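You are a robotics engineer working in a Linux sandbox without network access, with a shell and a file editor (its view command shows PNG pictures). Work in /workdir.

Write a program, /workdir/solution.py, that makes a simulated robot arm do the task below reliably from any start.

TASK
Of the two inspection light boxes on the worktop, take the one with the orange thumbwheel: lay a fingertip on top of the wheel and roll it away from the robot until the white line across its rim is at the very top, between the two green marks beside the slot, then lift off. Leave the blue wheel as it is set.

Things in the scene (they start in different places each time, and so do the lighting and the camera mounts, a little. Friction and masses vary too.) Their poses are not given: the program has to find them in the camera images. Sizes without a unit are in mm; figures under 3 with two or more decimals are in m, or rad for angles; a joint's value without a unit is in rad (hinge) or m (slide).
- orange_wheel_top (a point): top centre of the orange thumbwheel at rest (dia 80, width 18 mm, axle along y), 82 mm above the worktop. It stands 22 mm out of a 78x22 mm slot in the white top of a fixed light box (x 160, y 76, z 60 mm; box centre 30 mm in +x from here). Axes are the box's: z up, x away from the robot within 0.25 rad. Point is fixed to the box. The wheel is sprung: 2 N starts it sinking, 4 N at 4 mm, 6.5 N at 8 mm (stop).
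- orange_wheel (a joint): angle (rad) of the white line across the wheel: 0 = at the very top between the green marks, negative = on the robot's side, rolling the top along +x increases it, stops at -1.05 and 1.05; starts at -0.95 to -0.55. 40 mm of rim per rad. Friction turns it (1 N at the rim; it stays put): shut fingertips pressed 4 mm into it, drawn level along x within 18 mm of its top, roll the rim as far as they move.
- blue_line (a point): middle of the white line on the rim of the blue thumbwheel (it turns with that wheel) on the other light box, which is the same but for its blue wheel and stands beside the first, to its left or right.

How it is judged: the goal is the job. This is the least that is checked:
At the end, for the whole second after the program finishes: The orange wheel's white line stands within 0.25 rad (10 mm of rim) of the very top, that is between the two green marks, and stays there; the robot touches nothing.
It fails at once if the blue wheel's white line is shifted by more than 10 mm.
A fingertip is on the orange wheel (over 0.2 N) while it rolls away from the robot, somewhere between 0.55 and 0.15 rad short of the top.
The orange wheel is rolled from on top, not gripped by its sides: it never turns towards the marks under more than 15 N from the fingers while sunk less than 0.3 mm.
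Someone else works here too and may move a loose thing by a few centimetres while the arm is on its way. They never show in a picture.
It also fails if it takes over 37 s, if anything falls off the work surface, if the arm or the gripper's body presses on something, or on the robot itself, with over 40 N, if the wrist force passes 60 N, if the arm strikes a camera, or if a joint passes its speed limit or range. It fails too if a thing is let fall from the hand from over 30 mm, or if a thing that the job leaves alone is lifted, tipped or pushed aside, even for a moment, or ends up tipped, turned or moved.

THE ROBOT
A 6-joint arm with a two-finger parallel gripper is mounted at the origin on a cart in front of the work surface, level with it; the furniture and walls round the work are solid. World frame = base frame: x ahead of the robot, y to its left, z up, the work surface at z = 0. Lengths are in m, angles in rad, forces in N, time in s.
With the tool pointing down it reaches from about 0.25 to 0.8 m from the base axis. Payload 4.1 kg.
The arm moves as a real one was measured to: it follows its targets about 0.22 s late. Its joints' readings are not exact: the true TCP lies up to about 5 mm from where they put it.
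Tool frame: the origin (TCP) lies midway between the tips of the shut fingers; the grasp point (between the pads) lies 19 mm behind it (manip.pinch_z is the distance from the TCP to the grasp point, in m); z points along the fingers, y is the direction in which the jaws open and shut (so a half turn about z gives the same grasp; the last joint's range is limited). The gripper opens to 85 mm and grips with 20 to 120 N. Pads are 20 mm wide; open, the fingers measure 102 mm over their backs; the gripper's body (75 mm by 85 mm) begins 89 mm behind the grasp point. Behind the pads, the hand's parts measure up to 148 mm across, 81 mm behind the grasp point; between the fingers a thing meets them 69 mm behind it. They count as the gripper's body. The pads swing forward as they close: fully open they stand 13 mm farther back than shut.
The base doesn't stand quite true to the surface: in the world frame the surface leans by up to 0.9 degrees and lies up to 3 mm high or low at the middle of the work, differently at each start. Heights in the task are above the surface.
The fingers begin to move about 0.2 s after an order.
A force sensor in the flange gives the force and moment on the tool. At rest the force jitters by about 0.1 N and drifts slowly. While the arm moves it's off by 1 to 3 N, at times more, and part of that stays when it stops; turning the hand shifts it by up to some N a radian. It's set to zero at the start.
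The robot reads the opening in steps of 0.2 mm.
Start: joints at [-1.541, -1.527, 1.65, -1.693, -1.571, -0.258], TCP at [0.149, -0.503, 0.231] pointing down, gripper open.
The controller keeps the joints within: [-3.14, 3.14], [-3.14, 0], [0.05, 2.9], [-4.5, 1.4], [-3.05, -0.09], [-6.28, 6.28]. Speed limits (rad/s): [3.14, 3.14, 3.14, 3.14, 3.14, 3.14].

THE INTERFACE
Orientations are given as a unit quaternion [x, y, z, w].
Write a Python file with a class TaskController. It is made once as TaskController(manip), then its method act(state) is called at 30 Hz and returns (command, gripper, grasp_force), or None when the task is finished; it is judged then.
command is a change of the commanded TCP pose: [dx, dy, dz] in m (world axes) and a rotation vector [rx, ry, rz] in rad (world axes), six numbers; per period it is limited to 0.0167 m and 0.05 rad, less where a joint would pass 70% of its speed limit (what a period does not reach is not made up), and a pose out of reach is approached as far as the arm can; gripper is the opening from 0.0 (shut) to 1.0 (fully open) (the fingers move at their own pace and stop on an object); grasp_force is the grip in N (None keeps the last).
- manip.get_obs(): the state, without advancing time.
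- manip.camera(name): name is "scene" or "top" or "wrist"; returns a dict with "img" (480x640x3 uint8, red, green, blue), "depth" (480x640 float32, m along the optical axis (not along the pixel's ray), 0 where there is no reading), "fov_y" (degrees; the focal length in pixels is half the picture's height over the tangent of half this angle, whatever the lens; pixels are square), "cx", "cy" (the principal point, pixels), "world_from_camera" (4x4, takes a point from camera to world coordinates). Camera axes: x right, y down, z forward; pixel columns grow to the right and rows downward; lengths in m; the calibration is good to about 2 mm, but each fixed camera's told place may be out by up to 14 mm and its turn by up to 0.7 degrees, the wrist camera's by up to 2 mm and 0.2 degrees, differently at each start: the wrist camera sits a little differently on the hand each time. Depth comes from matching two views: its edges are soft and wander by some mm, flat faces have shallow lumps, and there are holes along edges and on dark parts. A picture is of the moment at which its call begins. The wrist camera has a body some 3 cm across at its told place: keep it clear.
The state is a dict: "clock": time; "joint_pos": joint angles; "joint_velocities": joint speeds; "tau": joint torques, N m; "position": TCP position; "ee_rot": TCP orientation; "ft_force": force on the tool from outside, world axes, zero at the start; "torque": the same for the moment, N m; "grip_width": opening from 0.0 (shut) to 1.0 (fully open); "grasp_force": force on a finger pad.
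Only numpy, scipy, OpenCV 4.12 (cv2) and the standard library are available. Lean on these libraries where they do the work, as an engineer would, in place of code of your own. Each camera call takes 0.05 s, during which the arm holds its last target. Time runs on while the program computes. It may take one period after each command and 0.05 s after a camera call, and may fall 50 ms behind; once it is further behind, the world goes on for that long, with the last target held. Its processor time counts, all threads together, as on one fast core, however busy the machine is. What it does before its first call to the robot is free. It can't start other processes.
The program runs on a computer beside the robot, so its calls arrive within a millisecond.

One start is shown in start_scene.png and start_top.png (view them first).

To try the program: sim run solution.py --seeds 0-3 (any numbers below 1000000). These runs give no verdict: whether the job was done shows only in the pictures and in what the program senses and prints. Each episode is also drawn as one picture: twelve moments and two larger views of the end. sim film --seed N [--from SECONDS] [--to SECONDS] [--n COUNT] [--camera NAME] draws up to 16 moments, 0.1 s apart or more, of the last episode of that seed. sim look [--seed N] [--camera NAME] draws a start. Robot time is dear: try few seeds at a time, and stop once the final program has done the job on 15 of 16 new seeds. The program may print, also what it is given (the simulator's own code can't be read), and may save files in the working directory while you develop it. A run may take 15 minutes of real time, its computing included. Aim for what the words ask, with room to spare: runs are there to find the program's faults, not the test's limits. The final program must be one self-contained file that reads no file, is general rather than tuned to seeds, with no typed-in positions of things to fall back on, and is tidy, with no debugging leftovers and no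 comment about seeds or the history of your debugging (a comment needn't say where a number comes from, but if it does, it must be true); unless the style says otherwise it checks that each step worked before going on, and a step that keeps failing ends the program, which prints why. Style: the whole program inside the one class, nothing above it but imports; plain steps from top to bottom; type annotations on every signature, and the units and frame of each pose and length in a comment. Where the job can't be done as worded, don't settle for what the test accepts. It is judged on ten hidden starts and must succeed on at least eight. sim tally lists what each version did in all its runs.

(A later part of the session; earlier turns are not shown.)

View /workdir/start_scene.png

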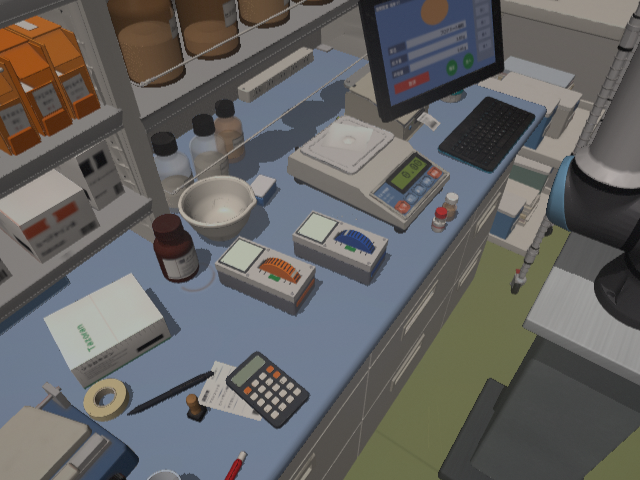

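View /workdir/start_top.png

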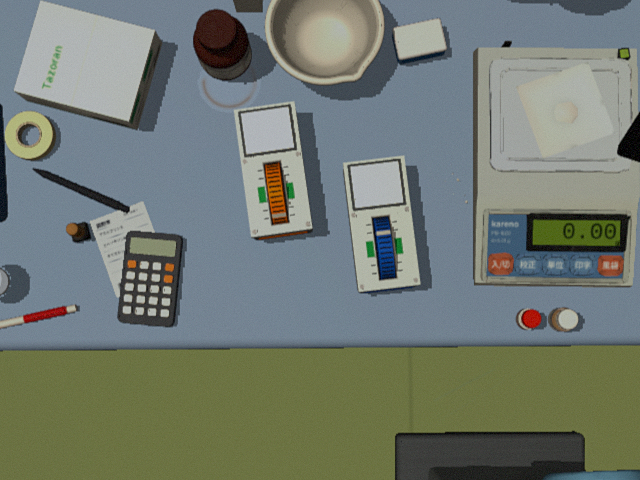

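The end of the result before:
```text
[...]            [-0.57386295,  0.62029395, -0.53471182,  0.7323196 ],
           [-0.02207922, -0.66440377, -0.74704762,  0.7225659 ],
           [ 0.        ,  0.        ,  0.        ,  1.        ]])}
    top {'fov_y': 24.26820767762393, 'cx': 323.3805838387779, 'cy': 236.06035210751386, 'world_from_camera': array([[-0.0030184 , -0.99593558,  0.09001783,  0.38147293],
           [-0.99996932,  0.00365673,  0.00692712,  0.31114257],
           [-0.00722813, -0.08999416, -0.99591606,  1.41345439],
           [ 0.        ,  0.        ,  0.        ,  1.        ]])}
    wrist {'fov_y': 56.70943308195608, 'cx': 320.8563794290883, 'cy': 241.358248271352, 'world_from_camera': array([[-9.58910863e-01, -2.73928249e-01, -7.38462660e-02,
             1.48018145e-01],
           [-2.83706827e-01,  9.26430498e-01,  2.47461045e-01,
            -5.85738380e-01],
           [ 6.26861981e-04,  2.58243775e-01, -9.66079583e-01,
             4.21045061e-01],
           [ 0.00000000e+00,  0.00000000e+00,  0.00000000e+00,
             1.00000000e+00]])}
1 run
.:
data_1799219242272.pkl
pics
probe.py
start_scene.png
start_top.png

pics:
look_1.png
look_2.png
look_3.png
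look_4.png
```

```bash
cd /workdir; python3 -c "
import cv2,numpy as np
a=[cv2.resize(cv2.imread(f'pics/look_{i}.png'),(640,480)) for i in (1,2,3,4)]
cv2.imwrite('m.png',np.vstack([np.hstack(a[:2]),np.hstack(a[2:])]))"
```

View /workdir/m.png

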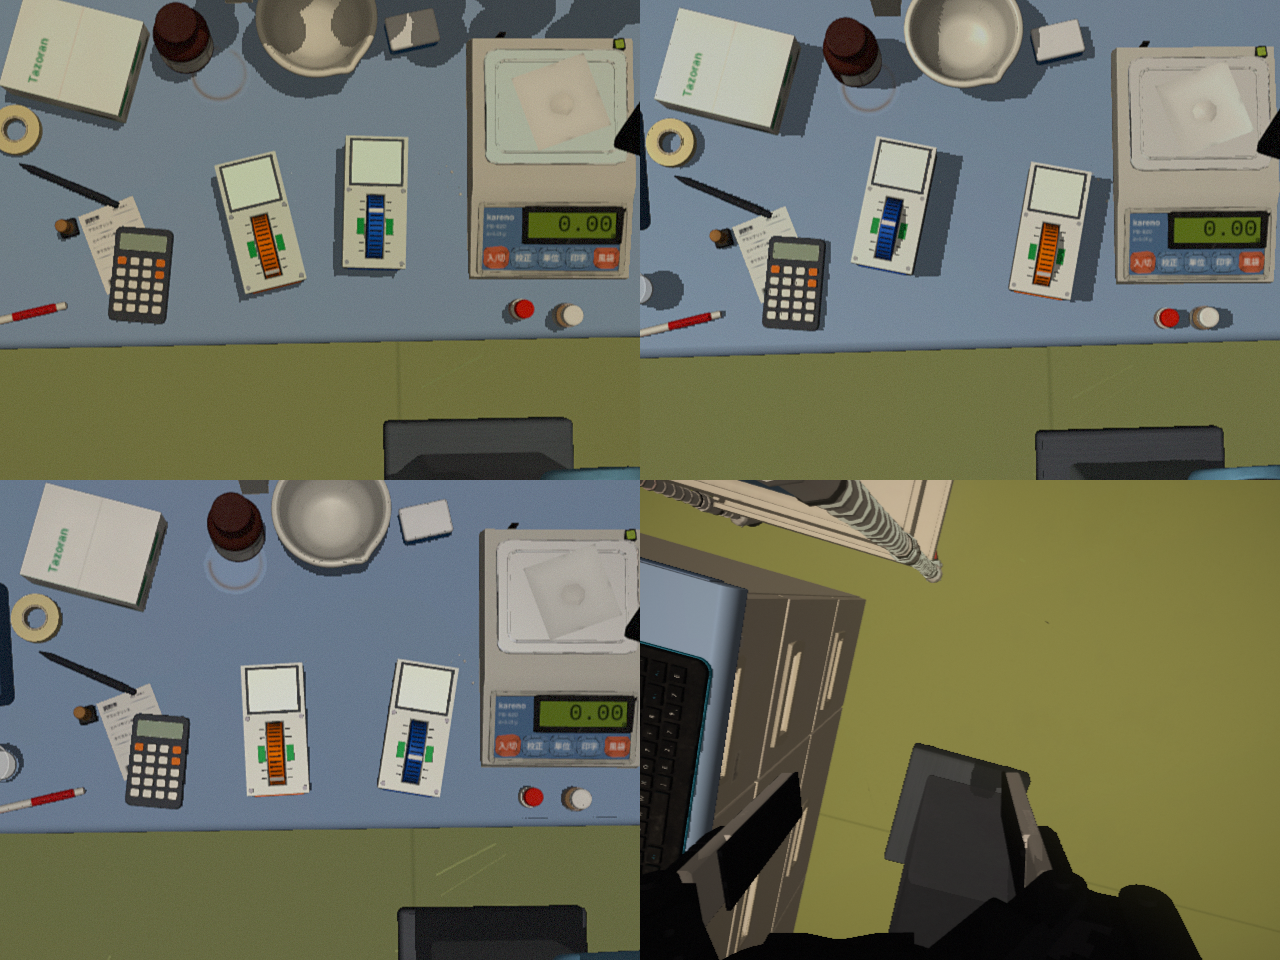

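```bash
cd /workdir; mv data_*.pkl d0.pkl; cat > an.py <<'E'
import pickle,numpy as np,cv2
def cloud(c):
    f=240/np.tan(np.radians(c['fov_y'])/2); v,u=np.mgrid[:480,:640]; d=c['depth']
    P=np.stack([(u-c['cx'])/f*d,(v-c['cy'])/f*d,d],-1); T=c['world_from_camera']
    return P@T[:3,:3].T+T[:3,3]
if __name__=='__main__':
  st,d=pickle.load(open('d0.pkl','rb'))
  im=np.zeros((1000,1000,3),np.uint8); H=np.full((1000,1000),-1.)
  for n,c in d.items():
    P=cloud(c)[c['depth']>0]; P=P[P[:,2]>-0.05]
    r=((1.2-P[:,0])*500).astype(int); q=((1-P[:,1])*500).astype(int); k=(r>=0)&(r<1000)&(q>=0)&(q<1000)
    np.maximum.at(H,(r[k],q[k]),P[k,2])
  H=cv2.dilate(H,np.ones((2,2)))
  im=cv2.applyColorMap((np.clip(H/0.5,0,1)*255).astype(np.uint8),cv2.COLORMAP_JET); im[H==-1]=0
  for x in np.arange(-.6,1.2,.2): cv2.line(im,(0,int((1.2-x)*500)),(999,int((1.2-x)*500)),(90,90,90)); cv2.putText(im,f'{x:.1f}',(0,int((1.2-x)*500)),0,.5,(255,255,255))
  for y in np.arange(-.8,1,.2): cv2.line(im,(int((1-y)*500),0),(int((1-y)*500),999),(90,90,90)); cv2.putText(im,f'{y:.1f}',(int((1-y)*500),15),0,.5,(255,255,255))
  cv2.imwrite('m.png',im)
  cv2.imwrite('m2.png',cv2.resize(d['top']['img'][80:320,200:460,::-1],None,fx=4,fy=4,interpolation=cv2.INTER_NEAREST))
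E
python3 an.py
```

View /workdir/m.png

View /workdir/m2.png

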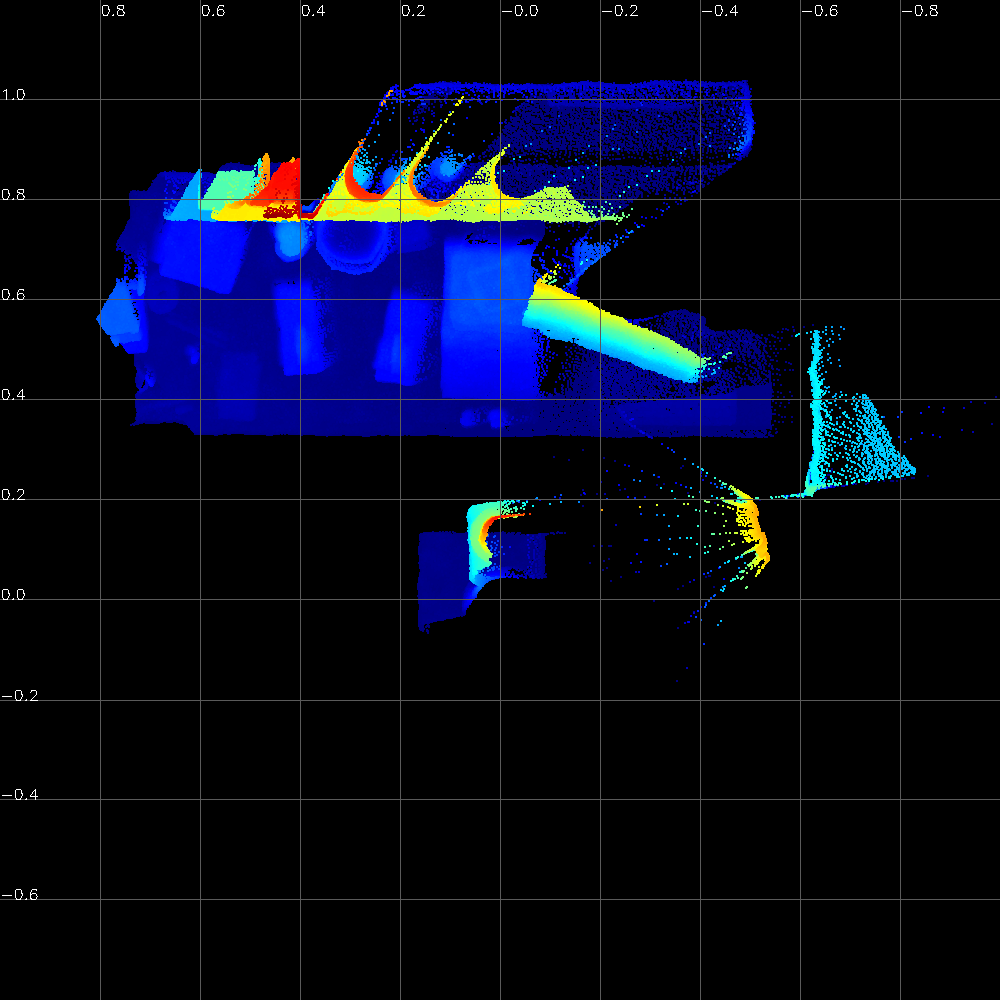

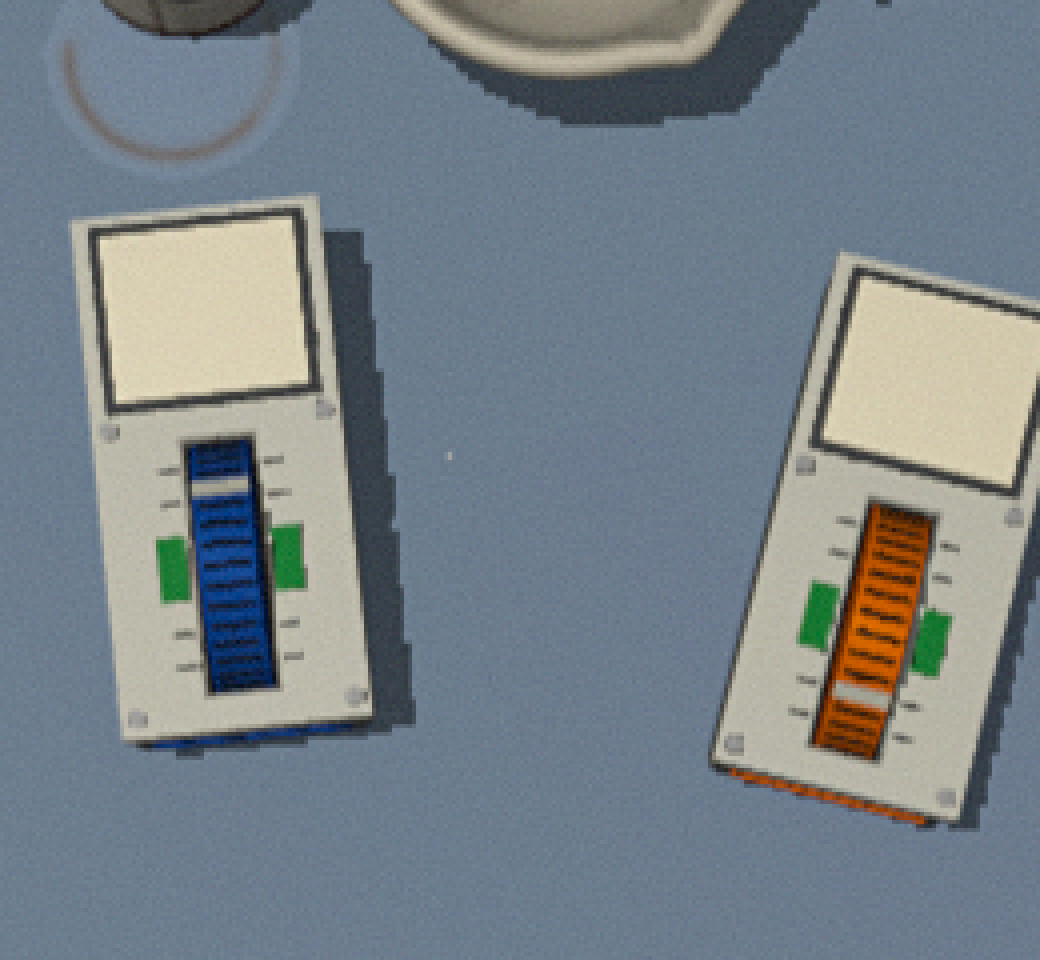

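```bash
cd /workdir; cat > solution.py <<'E'
from typing import Any, Generator, Optional

import cv2
import numpy as np
from scipy.spatial.transform import Rotation


class TaskController:
    """Rolls the orange thumbwheel with shut fingertips until its white line is at the top.

    Lengths are in m, angles in rad, forces in N and times in s.
    World frame: the robot's base, x ahead, y to the left, z up.
    Wheel frame: origin at the top centre of the wheel at rest, x along the light box away
    from the robot, y along the axle, z up. It is held as `top` (its origin, m, world frame)
    and `axes` (its orientation in the world frame).
    """

    Command = tuple[np.ndarray, float, Optional[float]]
    Steps = Generator[Command, None, Any]

    class StepFailed(Exception):
        """A step did not work; the message says why."""

    PERIOD = 1 / 30  # s
    SHUT = 0.0  # gripper opening
    GRIP_FORCE = 20.0  # N

    RADIUS = 0.040  # m, of the wheel
    TOP_HEIGHT = 0.082  # m, wheel's top above the worktop
    STANDS_OUT = 0.022  # m, wheel's top above the box's top face

    SWING_RADIUS = 0.36  # m from the base axis, keeps the hand short of the things on the worktop
    SWING_HEIGHT = 0.26  # m, world z of the TCP
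    LOOK_HEIGHT = 0.04  # m, wheel frame z of the TCP while the wrist camera looks

    def __init__(self, manip: Any) -> None:
        self.manip = manip
        self.state: dict = {}
        self.target = np.zeros(3)  # m, commanded TCP position, world frame
        self.target_rot = Rotation.identity()  # commanded TCP orientation, world frame
        self.steps = self.job()

    def act(self, state: dict) -> Optional[Command]:
        self.state = state
        return next(self.steps, None)

    def job(self) -> Steps:
        self.target = np.array(self.state["position"])
        self.target_rot = Rotation.from_quat(self.state["ee_rot"])
        cam = self.manip.camera("wrist")["world_from_camera"][:3, 3]
        off = self.target_rot.inv().apply(cam - self.target)
        top, axes = self.find_wheel(self.manip.camera("top"))
        print(top, axes.as_euler('xyz'), off)
        rot = axes * Rotation.from_euler("x", np.pi)
        look = top - rot.apply(off * [1, 1, 0]) + [0, 0, self.LOOK_HEIGHT]
        yield from self.swing(look + [0, 0, 0.08], rot)
        yield from self.move(look, rot, 0.15)
        yield from self.wait(0.6)
        import pickle, time
        L = [(self.state, self.manip.camera("wrist"), self.manip.camera("top"))]
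        print(self.state['clock'], self.state['position'] - self.target, self.state['joint_pos'])
        yield from self.move(look + [0, 0, 0.04], rot, 0.15)
        yield from self.wait(0.6)
        L.append((self.state, self.manip.camera("wrist")))
        yield from self.move(top + [0, 0, 0.025], rot, 0.15)
        yield from self.wait(0.6)
        L.append((self.state, self.manip.camera("wrist")))
        pickle.dump(L, open(f'data_{int(time.time()*1000)}.pkl', 'wb'))

    # ---- seeing

    @staticmethod
    def rays(shot: dict, pixels: np.ndarray) -> np.ndarray:
        """World-frame rays through pixels (column, row), one metre long along the optical axis."""
        focal = shot["img"].shape[0] / 2 / np.tan(np.radians(shot["fov_y"]) / 2)
        flat = (pixels - [shot["cx"], shot["cy"]]) / focal
        return np.c_[flat, np.ones(len(flat))] @ shot["world_from_camera"][:3, :3].T

    def blobs(self, shot, mask, z):
        n, lab, stats, _ = cv2.connectedComponentsWithStats(mask)
        eye = shot["world_from_camera"][:3, 3]
        out = []
        for i in range(1, n):
            if stats[i, 4] < 30: continue
            r = self.rays(shot, np.argwhere(lab == i)[:, ::-1])
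            out.append(eye + r * ((z - eye[2]) / r[:, 2:]))
        return out

    def find_wheel(self, shot):
        hsv = cv2.cvtColor(shot["img"], cv2.COLOR_RGB2HSV)
        orange = cv2.morphologyEx(cv2.inRange(hsv, (4, 150, 50), (22, 255, 255)), cv2.MORPH_CLOSE, np.ones((7, 7), np.uint8))
        for b in self.blobs(shot, orange, 0.07):
            c, size, _ = cv2.minAreaRect(b[:, :2].astype(np.float32))
            if 0.05 < max(size) < 0.09 and 0.012 < min(size) < 0.028:
                d = np.linalg.eigh(np.cov(b[:, :2].T))[1][:, 1]
                return np.r_[c, self.TOP_HEIGHT], Rotation.from_euler('z', np.arctan(d[1] / d[0]))

    # ---- moving

    def command(self, position: np.ndarray, rot: Rotation) -> Command:
        """One period's order that takes the commanded TCP pose to the given one (m, world frame)."""
        change = np.r_[position - self.target, (rot * self.target_rot.inv()).as_rotvec()]
        self.target, self.target_rot = position, rot
        return change, self.SHUT, self.GRIP_FORCE

    def ramp(self, duration: float) -> np.ndarray:
        """Shares of a move (0 to 1), one per period, that start and end gently."""
        count = max(int(np.ceil(duration / self.PERIOD)), 6)
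        return (1 - np.cos(np.pi * np.arange(1, count + 1) / count)) / 2

    def wait(self, duration: float) -> Steps:
        for _ in range(round(duration / self.PERIOD)):
            yield self.command(self.target, self.target_rot)

    def move(self, goal, rot, speed):
        start, start_rot = self.target, self.target_rot
        turn = (rot * start_rot.inv()).as_rotvec()
        for s in self.ramp(max(np.linalg.norm(goal - start) / speed, np.linalg.norm(turn) / 0.6)):
            yield self.command(start + s * (goal - start), Rotation.from_rotvec(s * turn) * start_rot)

    def swing(self, goal, rot):
        a0, a1 = np.arctan2(self.target[1], self.target[0]), np.arctan2(goal[1], goal[0])
        at = lambda a: np.array([self.SWING_RADIUS * np.cos(a), self.SWING_RADIUS * np.sin(a), self.SWING_HEIGHT])
        yield from self.move(at(a0), self.target_rot, 0.18)
        r0 = self.target_rot
        turn = (rot * r0.inv()).as_rotvec()
        for s in self.ramp(abs(a1 - a0) / 0.65):
            yield self.command(at(a0 + s * (a1 - a0)), Rotation.from_rotvec(s * turn) * r0)
        yield from self.move(goal, rot, 0.18)
E
sim run solution.py --seeds 0-1; ls . pics
```

```text
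seed 0: ran (9.5 s)
  peaks (forces smoothed over 0.04 s; joint_speed as a share of its limit): {'wrist_N': 0.96, 'joint_speed': 0.32}
  printed:
    [0.50072706 0.20593013 0.082     ] [ 0.          0.         -0.25455552] [ 0.07865915  0.02432194 -0.18989179]
    5.8333 [-6.06071935e-06 -1.50750611e-06  1.44244743e-04] [ 0.252012 -1.523628  1.935288 -1.9824   -1.5708    0.506568]
seed 1: ran (10.13 s)
  peaks (forces smoothed over 0.04 s; joint_speed as a share of its limit): {'wrist_N': 0.99, 'joint_speed': 0.32}
  printed:
    [0.45019627 0.38294017 0.082     ] [0.         0.         0.22649795] [ 0.07865617  0.024323   -0.18989923]
    6.4667 [-7.01142531e-06 -5.55463793e-07  1.42626425e-04] [ 0.560088 -1.434468  1.836492 -1.972764 -1.5708    0.333576]
seed 0 drawn, picture: /workdir/pics/film_3_0.png
seed 1 drawn, picture: /workdir/pics/film_3_1.png
2 run
.:
an.py
d0.pkl
data_1799219333373.pkl
data_1799219333487.pkl
m.png
m2.png
pics
probe.py
solution.py
start_scene.png
start_top.png

pics:
film_3_0.png
film_3_1.png
look_1.png
look_2.png
look_3.png
look_4.png
```

```bash
cd /workdir; cat > v.py <<'E'
import pickle,glob,numpy as np,cv2
from an import cloud
rows=[]
for f in sorted(glob.glob('data_*'))[:2]:
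    L=pickle.load(open(f,'rb'))
    z=cloud(L[0][1])[...,2]
    h=cv2.applyColorMap((np.clip((z-0.04)/0.05,0,1)*255).astype(np.uint8),cv2.COLORMAP_JET);h[L[0][1]['depth']==0]=0
    rows.append(np.hstack([L[0][1]['img'][...,::-1],h,L[2][1]['img'][...,::-1]]))
cv2.imwrite('m.png',np.vstack(rows))
E
python3 v.py
```

View /workdir/m.png

View /workdir/pics/film_3_0.png

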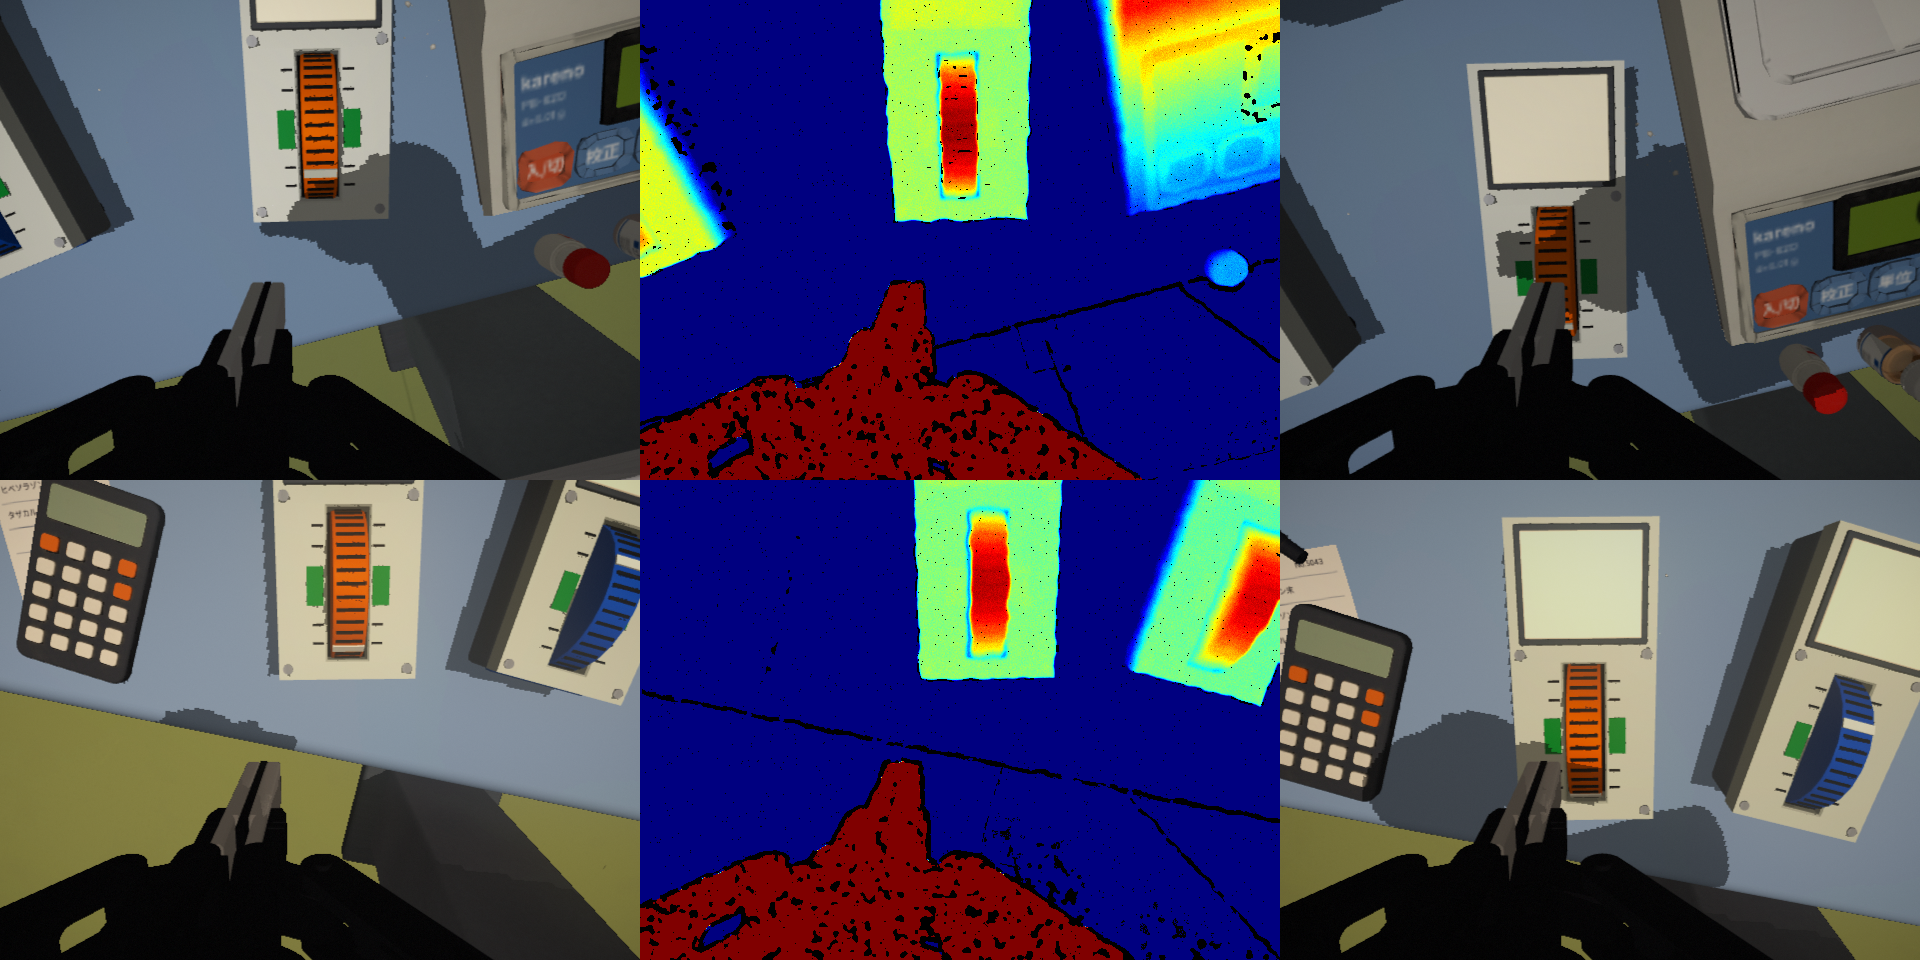

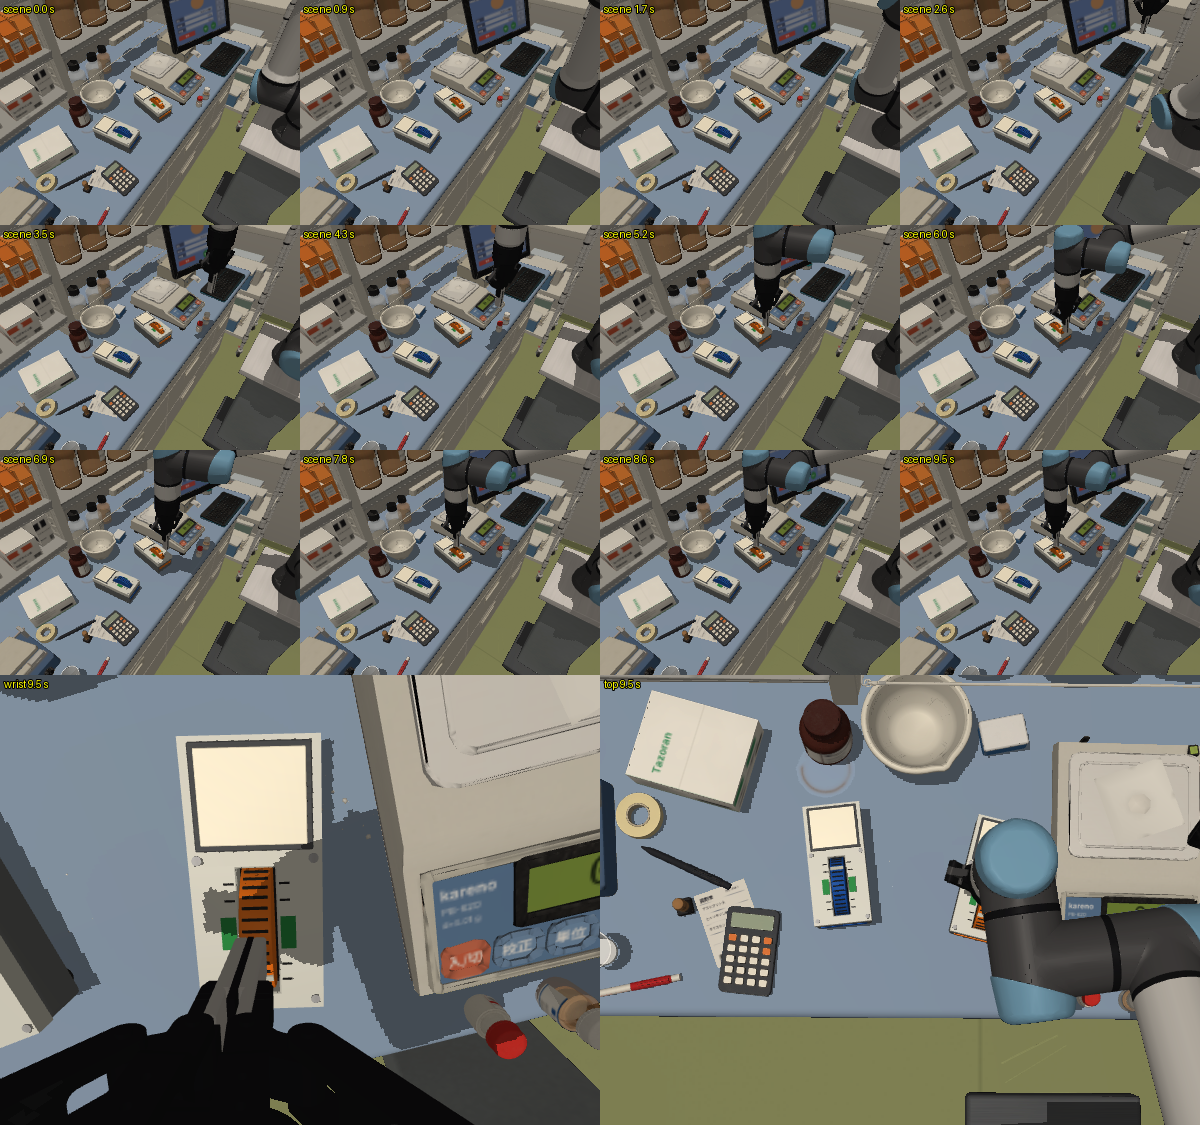

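```bash
cd /workdir; cat > solution.py <<'E'
from itertools import combinations
from typing import Any, Generator, Optional

import cv2
import numpy as np
from scipy import ndimage, signal
from scipy.spatial.transform import Rotation


class TaskController:
    """Rolls the orange thumbwheel with shut fingertips until its white line is at the top.

    Lengths are in m, angles in rad, forces in N and times in s.
    World frame: the robot's base, x ahead, y to the left, z up.
    Wheel frame: origin at the top centre of the wheel at rest, x along the light box away
    from the robot, y along the axle, z up. It is held as `top` (its origin, m, world frame)
    and `axes` (its orientation in the world frame).
    """

    Command = tuple[np.ndarray, float, Optional[float]]
    Steps = Generator[Command, None, Any]

    class StepFailed(Exception):
        """A step did not work; the message says why."""

    # The light box
    RADIUS = 0.040  # m, of the wheel
    STANDS_OUT = 0.022  # m, from the box's top face up to the wheel's top
    MARK_SPACING = 0.036  # m, between the middles of the green marks, along wheel frame y

    # The robot
    PERIOD = 1 / 30  # s
    SHUT = 0.0  # gripper opening
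    GRIP_FORCE = 20.0  # N
    SETTLE_TIME = 0.5  # s, for the arm to catch up with its target
    TRAVEL_SPEED = 0.15  # m/s, mean
    TOUCH_SPEED = 0.015  # m/s, mean
    TURN_SPEED = 0.6  # rad/s, mean
    FINGERS_DOWN = Rotation.from_euler("x", np.pi)  # tool orientation, wheel frame

    # The way there
    SWING_RADIUS = 0.36  # m from the base axis: the hand passes in front of the tall things
    SWING_HEIGHT = 0.26  # m, TCP z, world frame
    FIRST_LOOK_HEIGHT = 0.08  # m, TCP z, wheel frame
    LOOK_HEIGHT = 0.04  # m, TCP z, wheel frame

    # The stroke
    HOVER_HEIGHT = 0.010  # m, TCP z, wheel frame
    PRESS_DEPTH = 0.004  # m, how far the wheel is sunk
    MAX_STROKE = 0.034  # m along wheel frame x, centred on the wheel's top
    TOUCH_FORCE = 1.5  # N, least push from the wheel that counts as a touch
    MAX_FORCE = 15.0  # N, far more than the wheel's spring gives
    GOOD_ANGLE = 0.08  # rad, how near the top the line is to end
    MAX_STROKES = 4
    STROKE_DEADLINE = 28.0  # s, a stroke begun later might not end in time

    def __init__(self, manip: Any) -> None:
        self.manip = manip
        self.state: dict = {}
        self.target = np.zeros(3)  # m, commanded TCP position, world frame
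        self.target_rot = Rotation.identity()  # commanded TCP orientation, world frame
        self.top = np.zeros(3)  # m, origin of the wheel frame, world frame
        self.axes = Rotation.identity()  # orientation of the wheel frame, world frame
        self.steps = self.job()

    def act(self, state: dict) -> Optional[Command]:
        self.state = state
        try:
            return next(self.steps, None)
        except self.StepFailed as failure:
            print(f"Giving up: {failure}.")
            return None

    # ---- The job

    def job(self) -> Steps:
        self.target = np.array(self.state["position"])
        self.target_rot = Rotation.from_quat(self.state["ee_rot"])

        # 1. Find the orange wheel roughly, from overhead.
        yield from self.find_wheel("top")

        # 2. Bring the wrist camera over it and find it exactly.
        yield from self.swing_to_wheel()
        yield from self.go_to_look(self.FIRST_LOOK_HEIGHT)
        yield from self.find_wheel("wrist")
        yield from self.go_to_look(self.LOOK_HEIGHT)
        yield from self.find_wheel("wrist")

        # 3. Read the line; roll, lift off and read it again until it is at the top.
        angle = yield from self.read_line()
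        strokes = 0
        while abs(angle) > self.GOOD_ANGLE:
            if strokes == self.MAX_STROKES or self.state["clock"] > self.STROKE_DEADLINE:
                raise self.StepFailed(f"the line is at {angle:+.2f} rad after {strokes} strokes")
            yield from self.roll(np.clip(-angle * self.RADIUS, -self.MAX_STROKE, self.MAX_STROKE))
            strokes += 1
            yield from self.go_to_look(self.LOOK_HEIGHT)
            angle = yield from self.read_line()
        print(f"Done: the line is at {angle:+.3f} rad after {strokes} stroke(s).")

    def find_wheel(self, camera: str) -> Steps:
        """Sets the wheel frame from a picture by the named camera."""
        for _ in range(3):
            pose = self.wheel_pose(self.manip.camera(camera))
            if pose is not None:
                self.top, self.axes = pose
                return
            yield from self.wait(0.2)
        raise self.StepFailed(f"the {camera} camera shows no orange wheel between green marks")

    def swing_to_wheel(self) -> Steps:
        """Draws the hand in and swings it round the base until it is in front of the wheel."""
        start, end = (np.arctan2(p[1], p[0]) for p in (self.target, self.top))  # rad, about world z
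        yield from self.move(self.swing_point(start), self.target_rot, self.TRAVEL_SPEED)
        start_rot = self.target_rot
        turn = (self.axes * self.FINGERS_DOWN * start_rot.inv()).as_rotvec()  # rad, world axes
        for share in self.ramp(max(abs(end - start), np.linalg.norm(turn)) / self.TURN_SPEED):
            position = self.swing_point(start + share * (end - start))  # m, world frame
            yield self.command(position, Rotation.from_rotvec(share * turn) * start_rot)

    def go_to_look(self, height: float) -> Steps:
        """Puts the wrist camera straight over the wheel, the TCP at `height` (m, wheel frame z)."""
        eye = self.manip.camera("wrist")["world_from_camera"][:3, 3]  # m, world frame
        state = self.manip.get_obs()
        mount = Rotation.from_quat(state["ee_rot"]).inv().apply(eye - state["position"])  # m, tool frame
        x, y, _ = -self.FINGERS_DOWN.apply(mount)  # m, wheel frame
        yield from self.reach([x, y, height], self.TRAVEL_SPEED)

    def read_line(self) -> Steps:
        """Returns the white line's angle from the top (rad), as the wrist camera sees it."""
        for _ in range(3):
            angle = self.line_angle(self.manip.camera("wrist"))
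            if angle is not None:
                return angle
            yield from self.wait(0.2)
        raise self.StepFailed("the white line cannot be seen on the orange wheel")

    def roll(self, stroke: float) -> Steps:
        """Presses on the wheel, draws the fingertips `stroke` (m, wheel frame x) and lifts off."""
        yield from self.reach([-stroke / 2, 0, self.HOVER_HEIGHT], self.TRAVEL_SPEED / 2)
        yield from self.reach([-stroke / 2, 0, -self.PRESS_DEPTH], self.TOUCH_SPEED)
        yield from self.reach([stroke / 2, 0, -self.PRESS_DEPTH], self.TOUCH_SPEED)
        yield from self.reach([stroke / 2, 0, self.HOVER_HEIGHT], self.TOUCH_SPEED)

    # ---- Seeing

    def wheel_pose(self, shot: dict) -> Optional[tuple[np.ndarray, Rotation]]:
        """The wheel frame's origin (m) and orientation in the world frame, or None if not seen."""
        hsv = cv2.cvtColor(shot["img"], cv2.COLOR_RGB2HSV)
        orange = cv2.inRange(hsv, (3, 130, 25), (24, 255, 255))
        marks = self.green_marks(shot, cv2.inRange(hsv, (50, 100, 20), (85, 255, 255)))
        for one, other in combinations(marks, 2):
            if abs(np.linalg.norm(one - other) - self.MARK_SPACING) > 0.008:
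                continue
            top, axes = self.pose_between(one, other)
            rim = top + axes.apply(self.rim_points(np.linspace(-0.8, 0.8, 60), 0.0))  # m, world frame
            if self.sample(shot, orange, rim).mean() < 0.4 * 255:
                continue
            # The marks lie next to the slot, where depth is blurred: slide them along their
            # lines of sight to the height of the plain face beside them.
            face = self.face_height(shot, top, axes)  # m, world frame z
            if face is not None:
                eye = shot["world_from_camera"][:3, 3]  # m, world frame
                return self.pose_between(*(eye + (p - eye) * (face - eye[2]) / (p[2] - eye[2]) for p in (one, other)))
        return None

    def green_marks(self, shot: dict, green: np.ndarray) -> list[np.ndarray]:
        """Middles (m, world frame) of the patches in the mask `green` that have a mark's size."""
        count, labels, stats, middles = cv2.connectedComponentsWithStats(green)
        marks = []
        for label in np.flatnonzero(stats[1:, cv2.CC_STAT_AREA] >= 20) + 1:
            depths = shot["depth"][labels == label]  # m, along the optical axis
            if not depths.any():
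                continue
            depth = np.median(depths[depths > 0])
            area = stats[label, cv2.CC_STAT_AREA] * (depth / self.focal(shot)) ** 2  # m^2
            if 50e-6 < area < 300e-6:
                marks.append(self.unproject(shot, middles[[label]], np.array([depth]))[0])
        return marks

    def pose_between(self, one: np.ndarray, other: np.ndarray) -> tuple[np.ndarray, Rotation]:
        """The wheel frame (m, world frame) that two green marks (m, world frame) would stand for."""
        across = (one - other) * np.sign(one[1] - other[1])  # m, world axes, pointing left
        yaw = np.arctan2(-across[0], across[1])
        return (one + other) / 2 + [0, 0, self.STANDS_OUT], Rotation.from_euler("z", yaw)

    def face_height(self, shot: dict, top: np.ndarray, axes: Rotation) -> Optional[float]:
        """Height (m, world frame z) of the box's top face, from a strip on each side of the wheel."""
        x, y = np.meshgrid(np.linspace(-0.035, 0.035, 36), [-0.029, -0.026, -0.023, 0.023, 0.026, 0.029])
        strips = np.c_[x.ravel(), y.ravel(), np.full(x.size, -self.STANDS_OUT)]  # m, wheel frame
        points = top + axes.apply(strips)  # m, world frame
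        depths = self.sample(shot, shot["depth"], points, cv2.INTER_NEAREST)
        seen = depths > 0
        if seen.mean() < 0.3:
            return None
        return float(np.median(self.unproject(shot, self.project(shot, points[seen]), depths[seen])[:, 2]))

    def line_angle(self, shot: dict) -> Optional[float]:
        """Angle (rad, 0 at the top) of the one white band along the rim, or None if there is none."""
        angles = np.arange(-1.12, 1.12, 0.005)
        lanes = [self.top + self.axes.apply(self.rim_points(angles, y)) for y in np.linspace(-0.005, 0.005, 7)]
        red, _, blue = np.mean([self.sample(shot, shot["img"], lane) for lane in lanes], axis=0).T
        # Blue over red is high on white and low on orange, in light or shade; the offset
        # keeps it low on the black ribs too.
        whiteness = ndimage.gaussian_filter1d(blue / (red + 20), 2)
        self.dbg = angles, whiteness
        peaks, found = signal.find_peaks(whiteness, height=0.45, prominence=0.2, width=(8, 40))
        if len(peaks) == 0:
            return None
        best = np.argmax(found["prominences"])
        middle = (found["left_ips"][best] + found["right_ips"][best]) / 2
        return float(np.interp(middle, np.arange(len(angles)), angles))

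    def rim_points(self, angles: np.ndarray, y: float) -> np.ndarray:
        """Points (m, wheel frame) on the rim at `angles` from the top and `y` (m) along the axle."""
        return np.c_[self.RADIUS * np.sin(angles), np.full(len(angles), y), self.RADIUS * (np.cos(angles) - 1)]

    def focal(self, shot: dict) -> float:
        """Focal length in pixels."""
        return shot["img"].shape[0] / 2 / np.tan(np.radians(shot["fov_y"]) / 2)

    def project(self, shot: dict, points: np.ndarray) -> np.ndarray:
        """Pixels (column, row) of points (m, world frame)."""
        pose = shot["world_from_camera"]
        local = (points - pose[:3, 3]) @ pose[:3, :3]  # m, camera frame
        return self.focal(shot) * local[:, :2] / local[:, 2:] + [shot["cx"], shot["cy"]]

    def unproject(self, shot: dict, pixels: np.ndarray, depths: np.ndarray) -> np.ndarray:
        """Points (m, world frame) of pixels (column, row) at depths (m along the optical axis)."""
        pose = shot["world_from_camera"]
        flat = (pixels - [shot["cx"], shot["cy"]]) / self.focal(shot)
        local = np.c_[flat, np.ones(len(flat))] * depths[:, None]  # m, camera frame
        return local @ pose[:3, :3].T + pose[:3, 3]

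    def sample(self, shot: dict, image: np.ndarray, points: np.ndarray, blend: int = cv2.INTER_LINEAR) -> np.ndarray:
        """Values of `image` where the points (m, world frame) appear in it; 0 outside it."""
        return cv2.remap(image, self.project(shot, points)[None].astype(np.float32), None, blend)[0]

    # ---- Moving

    def swing_point(self, bearing: float) -> np.ndarray:
        """TCP position (m, world frame) on the swing's arc at `bearing` (rad about world z)."""
        return np.array([self.SWING_RADIUS * np.cos(bearing), self.SWING_RADIUS * np.sin(bearing), self.SWING_HEIGHT])

    def reach(self, point: list[float], speed: float) -> Steps:
        """Takes the TCP to `point` (m, wheel frame), fingers down, and checks that it got there."""
        yield from self.move(self.top + self.axes.apply(point), self.axes * self.FINGERS_DOWN, speed)
        yield from self.wait(self.SETTLE_TIME)
        miss = np.linalg.norm(self.state["position"] - self.target)  # m
        if miss > 0.003:
            raise self.StepFailed(f"the hand stopped {miss * 1000:.0f} mm from its target")

    def move(self, goal: np.ndarray, rot: Rotation, speed: float) -> Steps:
        """Takes the commanded TCP pose straight to `goal` (m) and `rot` (world frame) at `speed` (m/s)."""
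        start, start_rot = self.target, self.target_rot
        turn = (rot * start_rot.inv()).as_rotvec()  # rad, world axes
        for share in self.ramp(max(np.linalg.norm(goal - start) / speed, np.linalg.norm(turn) / self.TURN_SPEED)):
            yield self.command(start + share * (goal - start), Rotation.from_rotvec(share * turn) * start_rot)

    def wait(self, duration: float) -> Steps:
        """Holds the commanded pose for `duration` (s)."""
        for _ in range(round(duration / self.PERIOD)):
            yield self.command(self.target, self.target_rot)

    def ramp(self, duration: float) -> np.ndarray:
        """Shares (0 to 1) of a move of `duration` (s), one per period, starting and ending gently."""
        count = max(int(np.ceil(duration / self.PERIOD)), 8)
        return (1 - np.cos(np.pi * np.arange(1, count + 1) / count)) / 2

    def command(self, position: np.ndarray, rot: Rotation) -> Command:
        """The order that takes the commanded TCP pose to `position` (m) and `rot` (world frame)."""
        change = np.r_[position - self.target, (rot * self.target_rot.inv()).as_rotvec()]
        self.target, self.target_rot = position, rot
        return change, self.SHUT, self.GRIP_FORCE
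E
cat > off.py <<'E'
import pickle,glob,numpy as np,cv2,time
from solution import TaskController as T
np.set_printoptions(precision=4,suppress=True)
c=T(None)
st,d=pickle.load(open('d0.pkl','rb'))
def show(s):
    t=time.time();p=c.wheel_pose(s);t=time.time()-t
    if p is None: print(None);return
    c.top,c.axes=p; a=c.line_angle(s)
    m=c.green_marks(s,cv2.inRange(cv2.cvtColor(s['img'],cv2.COLOR_RGB2HSV),(50,100,20),(85,255,255)))
    m=[x for x in m if np.linalg.norm(x-p[0])<.04]
    print(p[0],p[1].as_euler('xyz')[2],a,t,np.linalg.norm(m[0]-m[1]),m[0][2],m[1][2]); 
show(d['top'])
for f in sorted(glob.glob('data_*')):
    L=pickle.load(open(f,'rb'))
    for l in L:
        show(l[1])
        if l is L[0]: print(np.round(c.dbg[1][::5],2))
E
python3 off.py
```

```text
[0.5021 0.2055 0.0849] -0.2492514067386883 -0.5802102952521584 0.01171422004699707 0.035376151732630645 0.06643105533042992 0.06309794083476028
[0.4981 0.2077 0.0885] -0.22907579872672018 -0.5872271053783589 0.004774570465087891 0.03491839063467244 0.0668043041365978 0.06742379734929699
[0.09 0.14 0.22 0.2  0.07 0.01 0.01 0.06 0.17 0.22 0.06 0.   0.   0.01
 0.12 0.32 0.17 0.01 0.18 0.69 0.81 0.81 0.81 0.8  0.54 0.06 0.01 0.16
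 0.35 0.06 0.   0.   0.   0.05 0.34 0.13 0.   0.   0.   0.01 0.24 0.25
 0.01 0.   0.   0.   0.12 0.33 0.04 0.   0.   0.   0.04 0.32 0.13 0.
 0.   0.   0.02 0.27 0.26 0.01 0.   0.   0.01 0.16 0.34 0.06 0.   0.
 0.   0.1  0.35 0.15 0.   0.   0.   0.07 0.3  0.29 0.04 0.   0.   0.03
 0.17 0.28 0.13 0.02 0.02 0.1 ]
[0.498  0.208  0.0884] -0.22329450353712268 -0.5870393488927699 0.0043070316314697266 0.03487763663792719 0.06688727094849939 0.06740291627663547
None
[0.462  0.3709 0.0872] 0.24057709767365182 0.4790019239934809 0.00409245491027832 0.03492237119747428 0.06600250855120304 0.06580879835987088
[0.55 0.54 0.46 0.53 0.63 0.68 0.69 0.69 0.7  0.69 0.48 0.25 0.27 0.48
 0.48 0.21 0.15 0.14 0.17 0.36 0.49 0.23 0.11 0.11 0.1  0.22 0.45 0.27
 0.1  0.08 0.08 0.11 0.36 0.35 0.09 0.06 0.06 0.07 0.23 0.38 0.11 0.05
 0.05 0.06 0.17 0.4  0.19 0.06 0.06 0.06 0.09 0.35 0.3  0.07 0.05 0.05
 0.07 0.3  0.4  0.12 0.06 0.06 0.07 0.25 0.45 0.23 0.08 0.07 0.08 0.18
 0.42 0.35 0.11 0.09 0.1  0.22 0.44 0.43 0.21 0.11 0.12 0.18 0.36 0.44
 0.31 0.18 0.19 0.29 0.42 0.48]
[0.4619 0.3712 0.0872] 0.23522132045156935 0.4762013089261842 0.004077434539794922 0.034837166335593105 0.06545947564474602 0.06612313617850579
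[0.4622 0.3698 0.0874] 0.23714632089266752 None 0.0034093856811523438 0.03484238383871218 0.0659532730553122 0.06583852182784791
```

```bash
cd /workdir; python3 - <<'E'
s=open('solution.py').read()
s=s.replace('''        # Blue over red is high on white and low on orange, in light or shade; the offset
        # keeps it low on the black ribs too.
        whiteness = ndimage.gaussian_filter1d(blue / (red + 20), 2)
        self.dbg = angles, whiteness
''','''        # White and orange are both bright in red, so red with the dark ribs filled in tells how
        # well each spot is lit. Only white is as bright in blue, in light or in shade.
        whiteness = ndimage.gaussian_filter1d(blue / (ndimage.grey_closing(red, 21) + 1), 2)
        self.dbg = angles, whiteness, red, blue
''')
open('solution.py','w').write(s)
E
python3 off.py; cat > v2.py <<'E'
import pickle,glob,numpy as np,cv2
L=pickle.load(open(sorted(glob.glob('data_*'))[1],'rb'))
cv2.imwrite('m.png',cv2.resize(L[0][1]['img'][10:210,280:420,::-1],None,fx=5,fy=5,interpolation=cv2.INTER_NEAREST))
E
python3 v2.py
```

View /workdir/m.png

```text
[0.5021 0.2055 0.0849] -0.2492514067386883 -0.58030571274848 0.009192228317260742 0.035376151732630645 0.06643105533042992 0.06309794083476028
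[0.4981 0.2077 0.0885] -0.22907579872672018 -0.5879227850915743 0.005096435546875 0.03491839063467244 0.0668043041365978 0.06742379734929699
[0.12 0.15 0.18 0.17 0.08 0.01 0.01 0.05 0.08 0.09 0.04 0.   0.   0.01
 0.06 0.11 0.08 0.01 0.2  0.77 0.89 0.9  0.9  0.87 0.55 0.07 0.   0.05
 0.08 0.02 0.   0.   0.   0.02 0.08 0.04 0.   0.   0.   0.01 0.06 0.06
 0.   0.   0.   0.   0.04 0.07 0.02 0.   0.   0.   0.02 0.07 0.04 0.
 0.   0.   0.01 0.07 0.06 0.01 0.   0.   0.   0.05 0.08 0.02 0.   0.
 0.   0.04 0.08 0.04 0.   0.   0.   0.04 0.09 0.08 0.02 0.   0.   0.02
 0.09 0.1  0.07 0.02 0.02 0.07]
[0.498  0.208  0.0884] -0.22329450353712268 -0.5875277275769005 0.0048618316650390625 0.03487763663792719 0.06688727094849939 0.06740291627663547
None
[0.462  0.3709 0.0872] 0.24057709767365182 -0.9575072038436654 0.0040149688720703125 0.03492237119747428 0.06600250855120304 0.06580879835987088
[0.57 0.57 0.55 0.62 0.7  0.76 0.77 0.77 0.77 0.75 0.53 0.28 0.22 0.25
 0.25 0.2  0.16 0.15 0.16 0.2  0.21 0.17 0.12 0.12 0.11 0.15 0.19 0.16
 0.1  0.09 0.09 0.1  0.17 0.16 0.09 0.07 0.07 0.07 0.13 0.16 0.09 0.05
 0.06 0.06 0.11 0.16 0.11 0.07 0.06 0.07 0.08 0.15 0.14 0.07 0.05 0.05
 0.06 0.14 0.16 0.09 0.06 0.06 0.07 0.14 0.18 0.13 0.08 0.08 0.08 0.13
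 0.18 0.17 0.11 0.1  0.1  0.16 0.2  0.2  0.16 0.12 0.13 0.18 0.23 0.24
 0.22 0.18 0.22 0.35 0.47 0.48]
[0.4619 0.3712 0.0872] 0.23522132045156935 -0.9568159786670858 0.004415988922119141 0.034837166335593105 0.06545947564474602 0.06612313617850579
[0.4622 0.3698 0.0874] 0.23714632089266752 None 0.003977775573730469 0.03484238383871218 0.0659532730553122 0.06583852182784791
```

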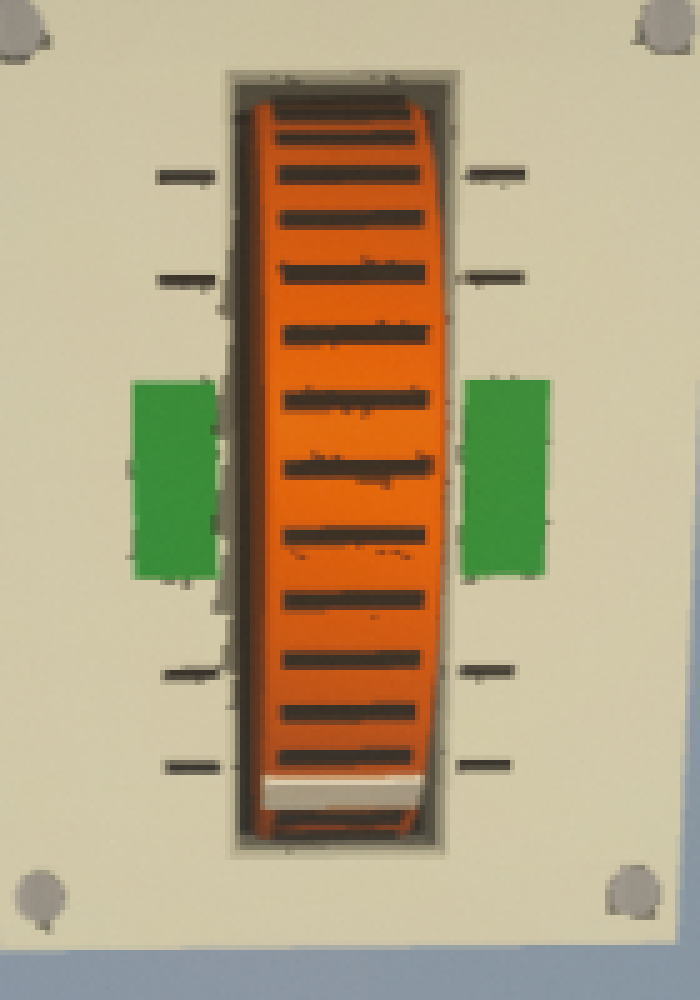

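```bash
cd /workdir; python3 - <<'E'
s=open('solution.py').read()
s=s.replace('''        whiteness = ndimage.gaussian_filter1d(blue / (ndimage.grey_closing(red, 21) + 1), 2)
''','''        light = ndimage.grey_closing(red, 31, mode="constant", cval=255)
        whiteness = ndimage.gaussian_filter1d(blue / (light + 1), 2)
''').replace("MARK_SPACING = 0.036","MARK_SPACING = 0.035").replace("np.arange(-1.12, 1.12, 0.005)","np.arange(-1.10, 1.10, 0.005)")
open('solution.py','w').write(s)
E
python3 off.py | head -20
cat > tail.py <<'E'

import pickle, time
Base = TaskController
class Spy:
    def __init__(s, m): s.m=m; s.shots=[]
    def camera(s,n):
        c=s.m.camera(n); s.shots.append((n,c)); return c
    def get_obs(s): return s.m.get_obs()
class TaskController(Base):
    def __init__(s,m):
        super().__init__(Spy(m)); s.log=[]
    def act(s,st):
        r=super().act(st)
        s.log.append(np.r_[st['clock'], s.axes.inv().apply(st['position']-s.top), s.axes.inv().apply(st['ft_force']), s.axes.inv().apply(s.target-s.top)])
        if r is None: pickle.dump((np.array(s.log),s.manip.shots),open(f'run_{s.top[0]:.3f}_{s.top[1]:.3f}.pkl','wb')); print('top',s.top, 'yaw',s.axes.as_euler('xyz')[2])
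        return r
    def line_angle(s,shot):
        a=super().line_angle(shot); print('line',a); return a
E
cat solution.py tail.py > dev.py; sim run dev.py --seeds 0-2
```

```text
[0.5021 0.2055 0.0849] -0.2492514067386883 -0.5803176890631889 0.005896568298339844 0.035376151732630645 0.06643105533042992 0.06309794083476028
[0.4981 0.2077 0.0885] -0.22907579872672018 -0.5879360755194061 0.0036013126373291016 0.03491839063467244 0.0668043041365978 0.06742379734929699
[0.08 0.09 0.09 0.06 0.01 0.   0.04 0.07 0.09 0.05 0.   0.   0.   0.05
 0.1  0.09 0.02 0.11 0.68 0.88 0.89 0.89 0.88 0.65 0.12 0.   0.04 0.08
 0.03 0.   0.   0.   0.01 0.07 0.05 0.   0.   0.   0.   0.05 0.07 0.01
 0.   0.   0.   0.03 0.08 0.03 0.   0.   0.   0.01 0.07 0.05 0.   0.
 0.   0.   0.06 0.07 0.01 0.   0.   0.   0.04 0.08 0.04 0.   0.   0.
 0.02 0.08 0.06 0.01 0.   0.   0.03 0.08 0.08 0.03 0.   0.   0.01 0.06
 0.08 0.06 0.02 0.01]
[0.498  0.208  0.0884] -0.22329450353712268 -0.5877361623236128 0.003965616226196289 0.03487763663792719 0.06688727094849939 0.06740291627663547
None
[0.462  0.3709 0.0872] 0.24057709767365182 -0.9539497770162086 0.002913236618041992 0.03492237119747428 0.06600250855120304 0.06580879835987088
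[0.26 0.26 0.41 0.63 0.74 0.77 0.77 0.77 0.77 0.59 0.3  0.2  0.22 0.23
 0.19 0.16 0.15 0.15 0.2  0.21 0.18 0.13 0.12 0.11 0.14 0.19 0.17 0.11
 0.09 0.09 0.09 0.16 0.17 0.1  0.07 0.07 0.07 0.11 0.16 0.1  0.06 0.06
 0.06 0.09 0.15 0.13 0.07 0.06 0.07 0.07 0.14 0.15 0.08 0.05 0.05 0.06
 0.12 0.16 0.1  0.06 0.06 0.06 0.12 0.17 0.15 0.09 0.08 0.08 0.11 0.17
 0.18 0.12 0.1  0.1  0.14 0.19 0.2  0.16 0.13 0.12 0.16 0.21 0.23 0.22
 0.18 0.18 0.21 0.23]
[0.4619 0.3712 0.0872] 0.23522132045156935 -0.9543154271495983 0.003006458282470703 0.034837166335593105 0.06545947564474602 0.06612313617850579
seed 0: ran (15.77 s)
  peaks (forces smoothed over 0.04 s; joint_speed as a share of its limit): {'wrist_N': 8.37, 'joint_speed': 0.3}
  printed:
    line -0.5859479786063102
    line 0.00856715481539767
    Done: the line is at +0.009 rad after 1 stroke(s).
    top [0.49803503 0.20767327 0.08841662] yaw -0.2301805731781309
seed 1: ran (23.7 s)
  peaks (forces smoothed over 0.04 s; joint_speed as a share of its limit): {'wrist_N': 3.18, 'joint_speed': 0.3}
  printed:
    line -0.9516492410218259
    line -0.08159132773289804
    line 0.00197777322613889
    Done: the line is at +0.002 rad after 2 stroke(s).
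    top [0.46195486 0.37079543 0.0873411 ] yaw 0.23520601826262286
seed 2: ran (16.03 s)
  peaks (forces smoothed over 0.04 s; joint_speed as a share of its limit): {'wrist_N': 10.57, 'joint_speed': 0.29}
  printed:
    line -0.6987953037603686
    line 0.008904911887659784
    Done: the line is at +0.009 rad after 1 stroke(s).
    top [0.45595533 0.20783599 0.0846071 ] yaw -0.19956069740535318
seed 0 drawn, picture: /workdir/pics/film_6_0.png
seed 1 drawn, picture: /workdir/pics/film_6_1.png
seed 2 drawn, picture: /workdir/pics/film_6_2.png
3 run
```

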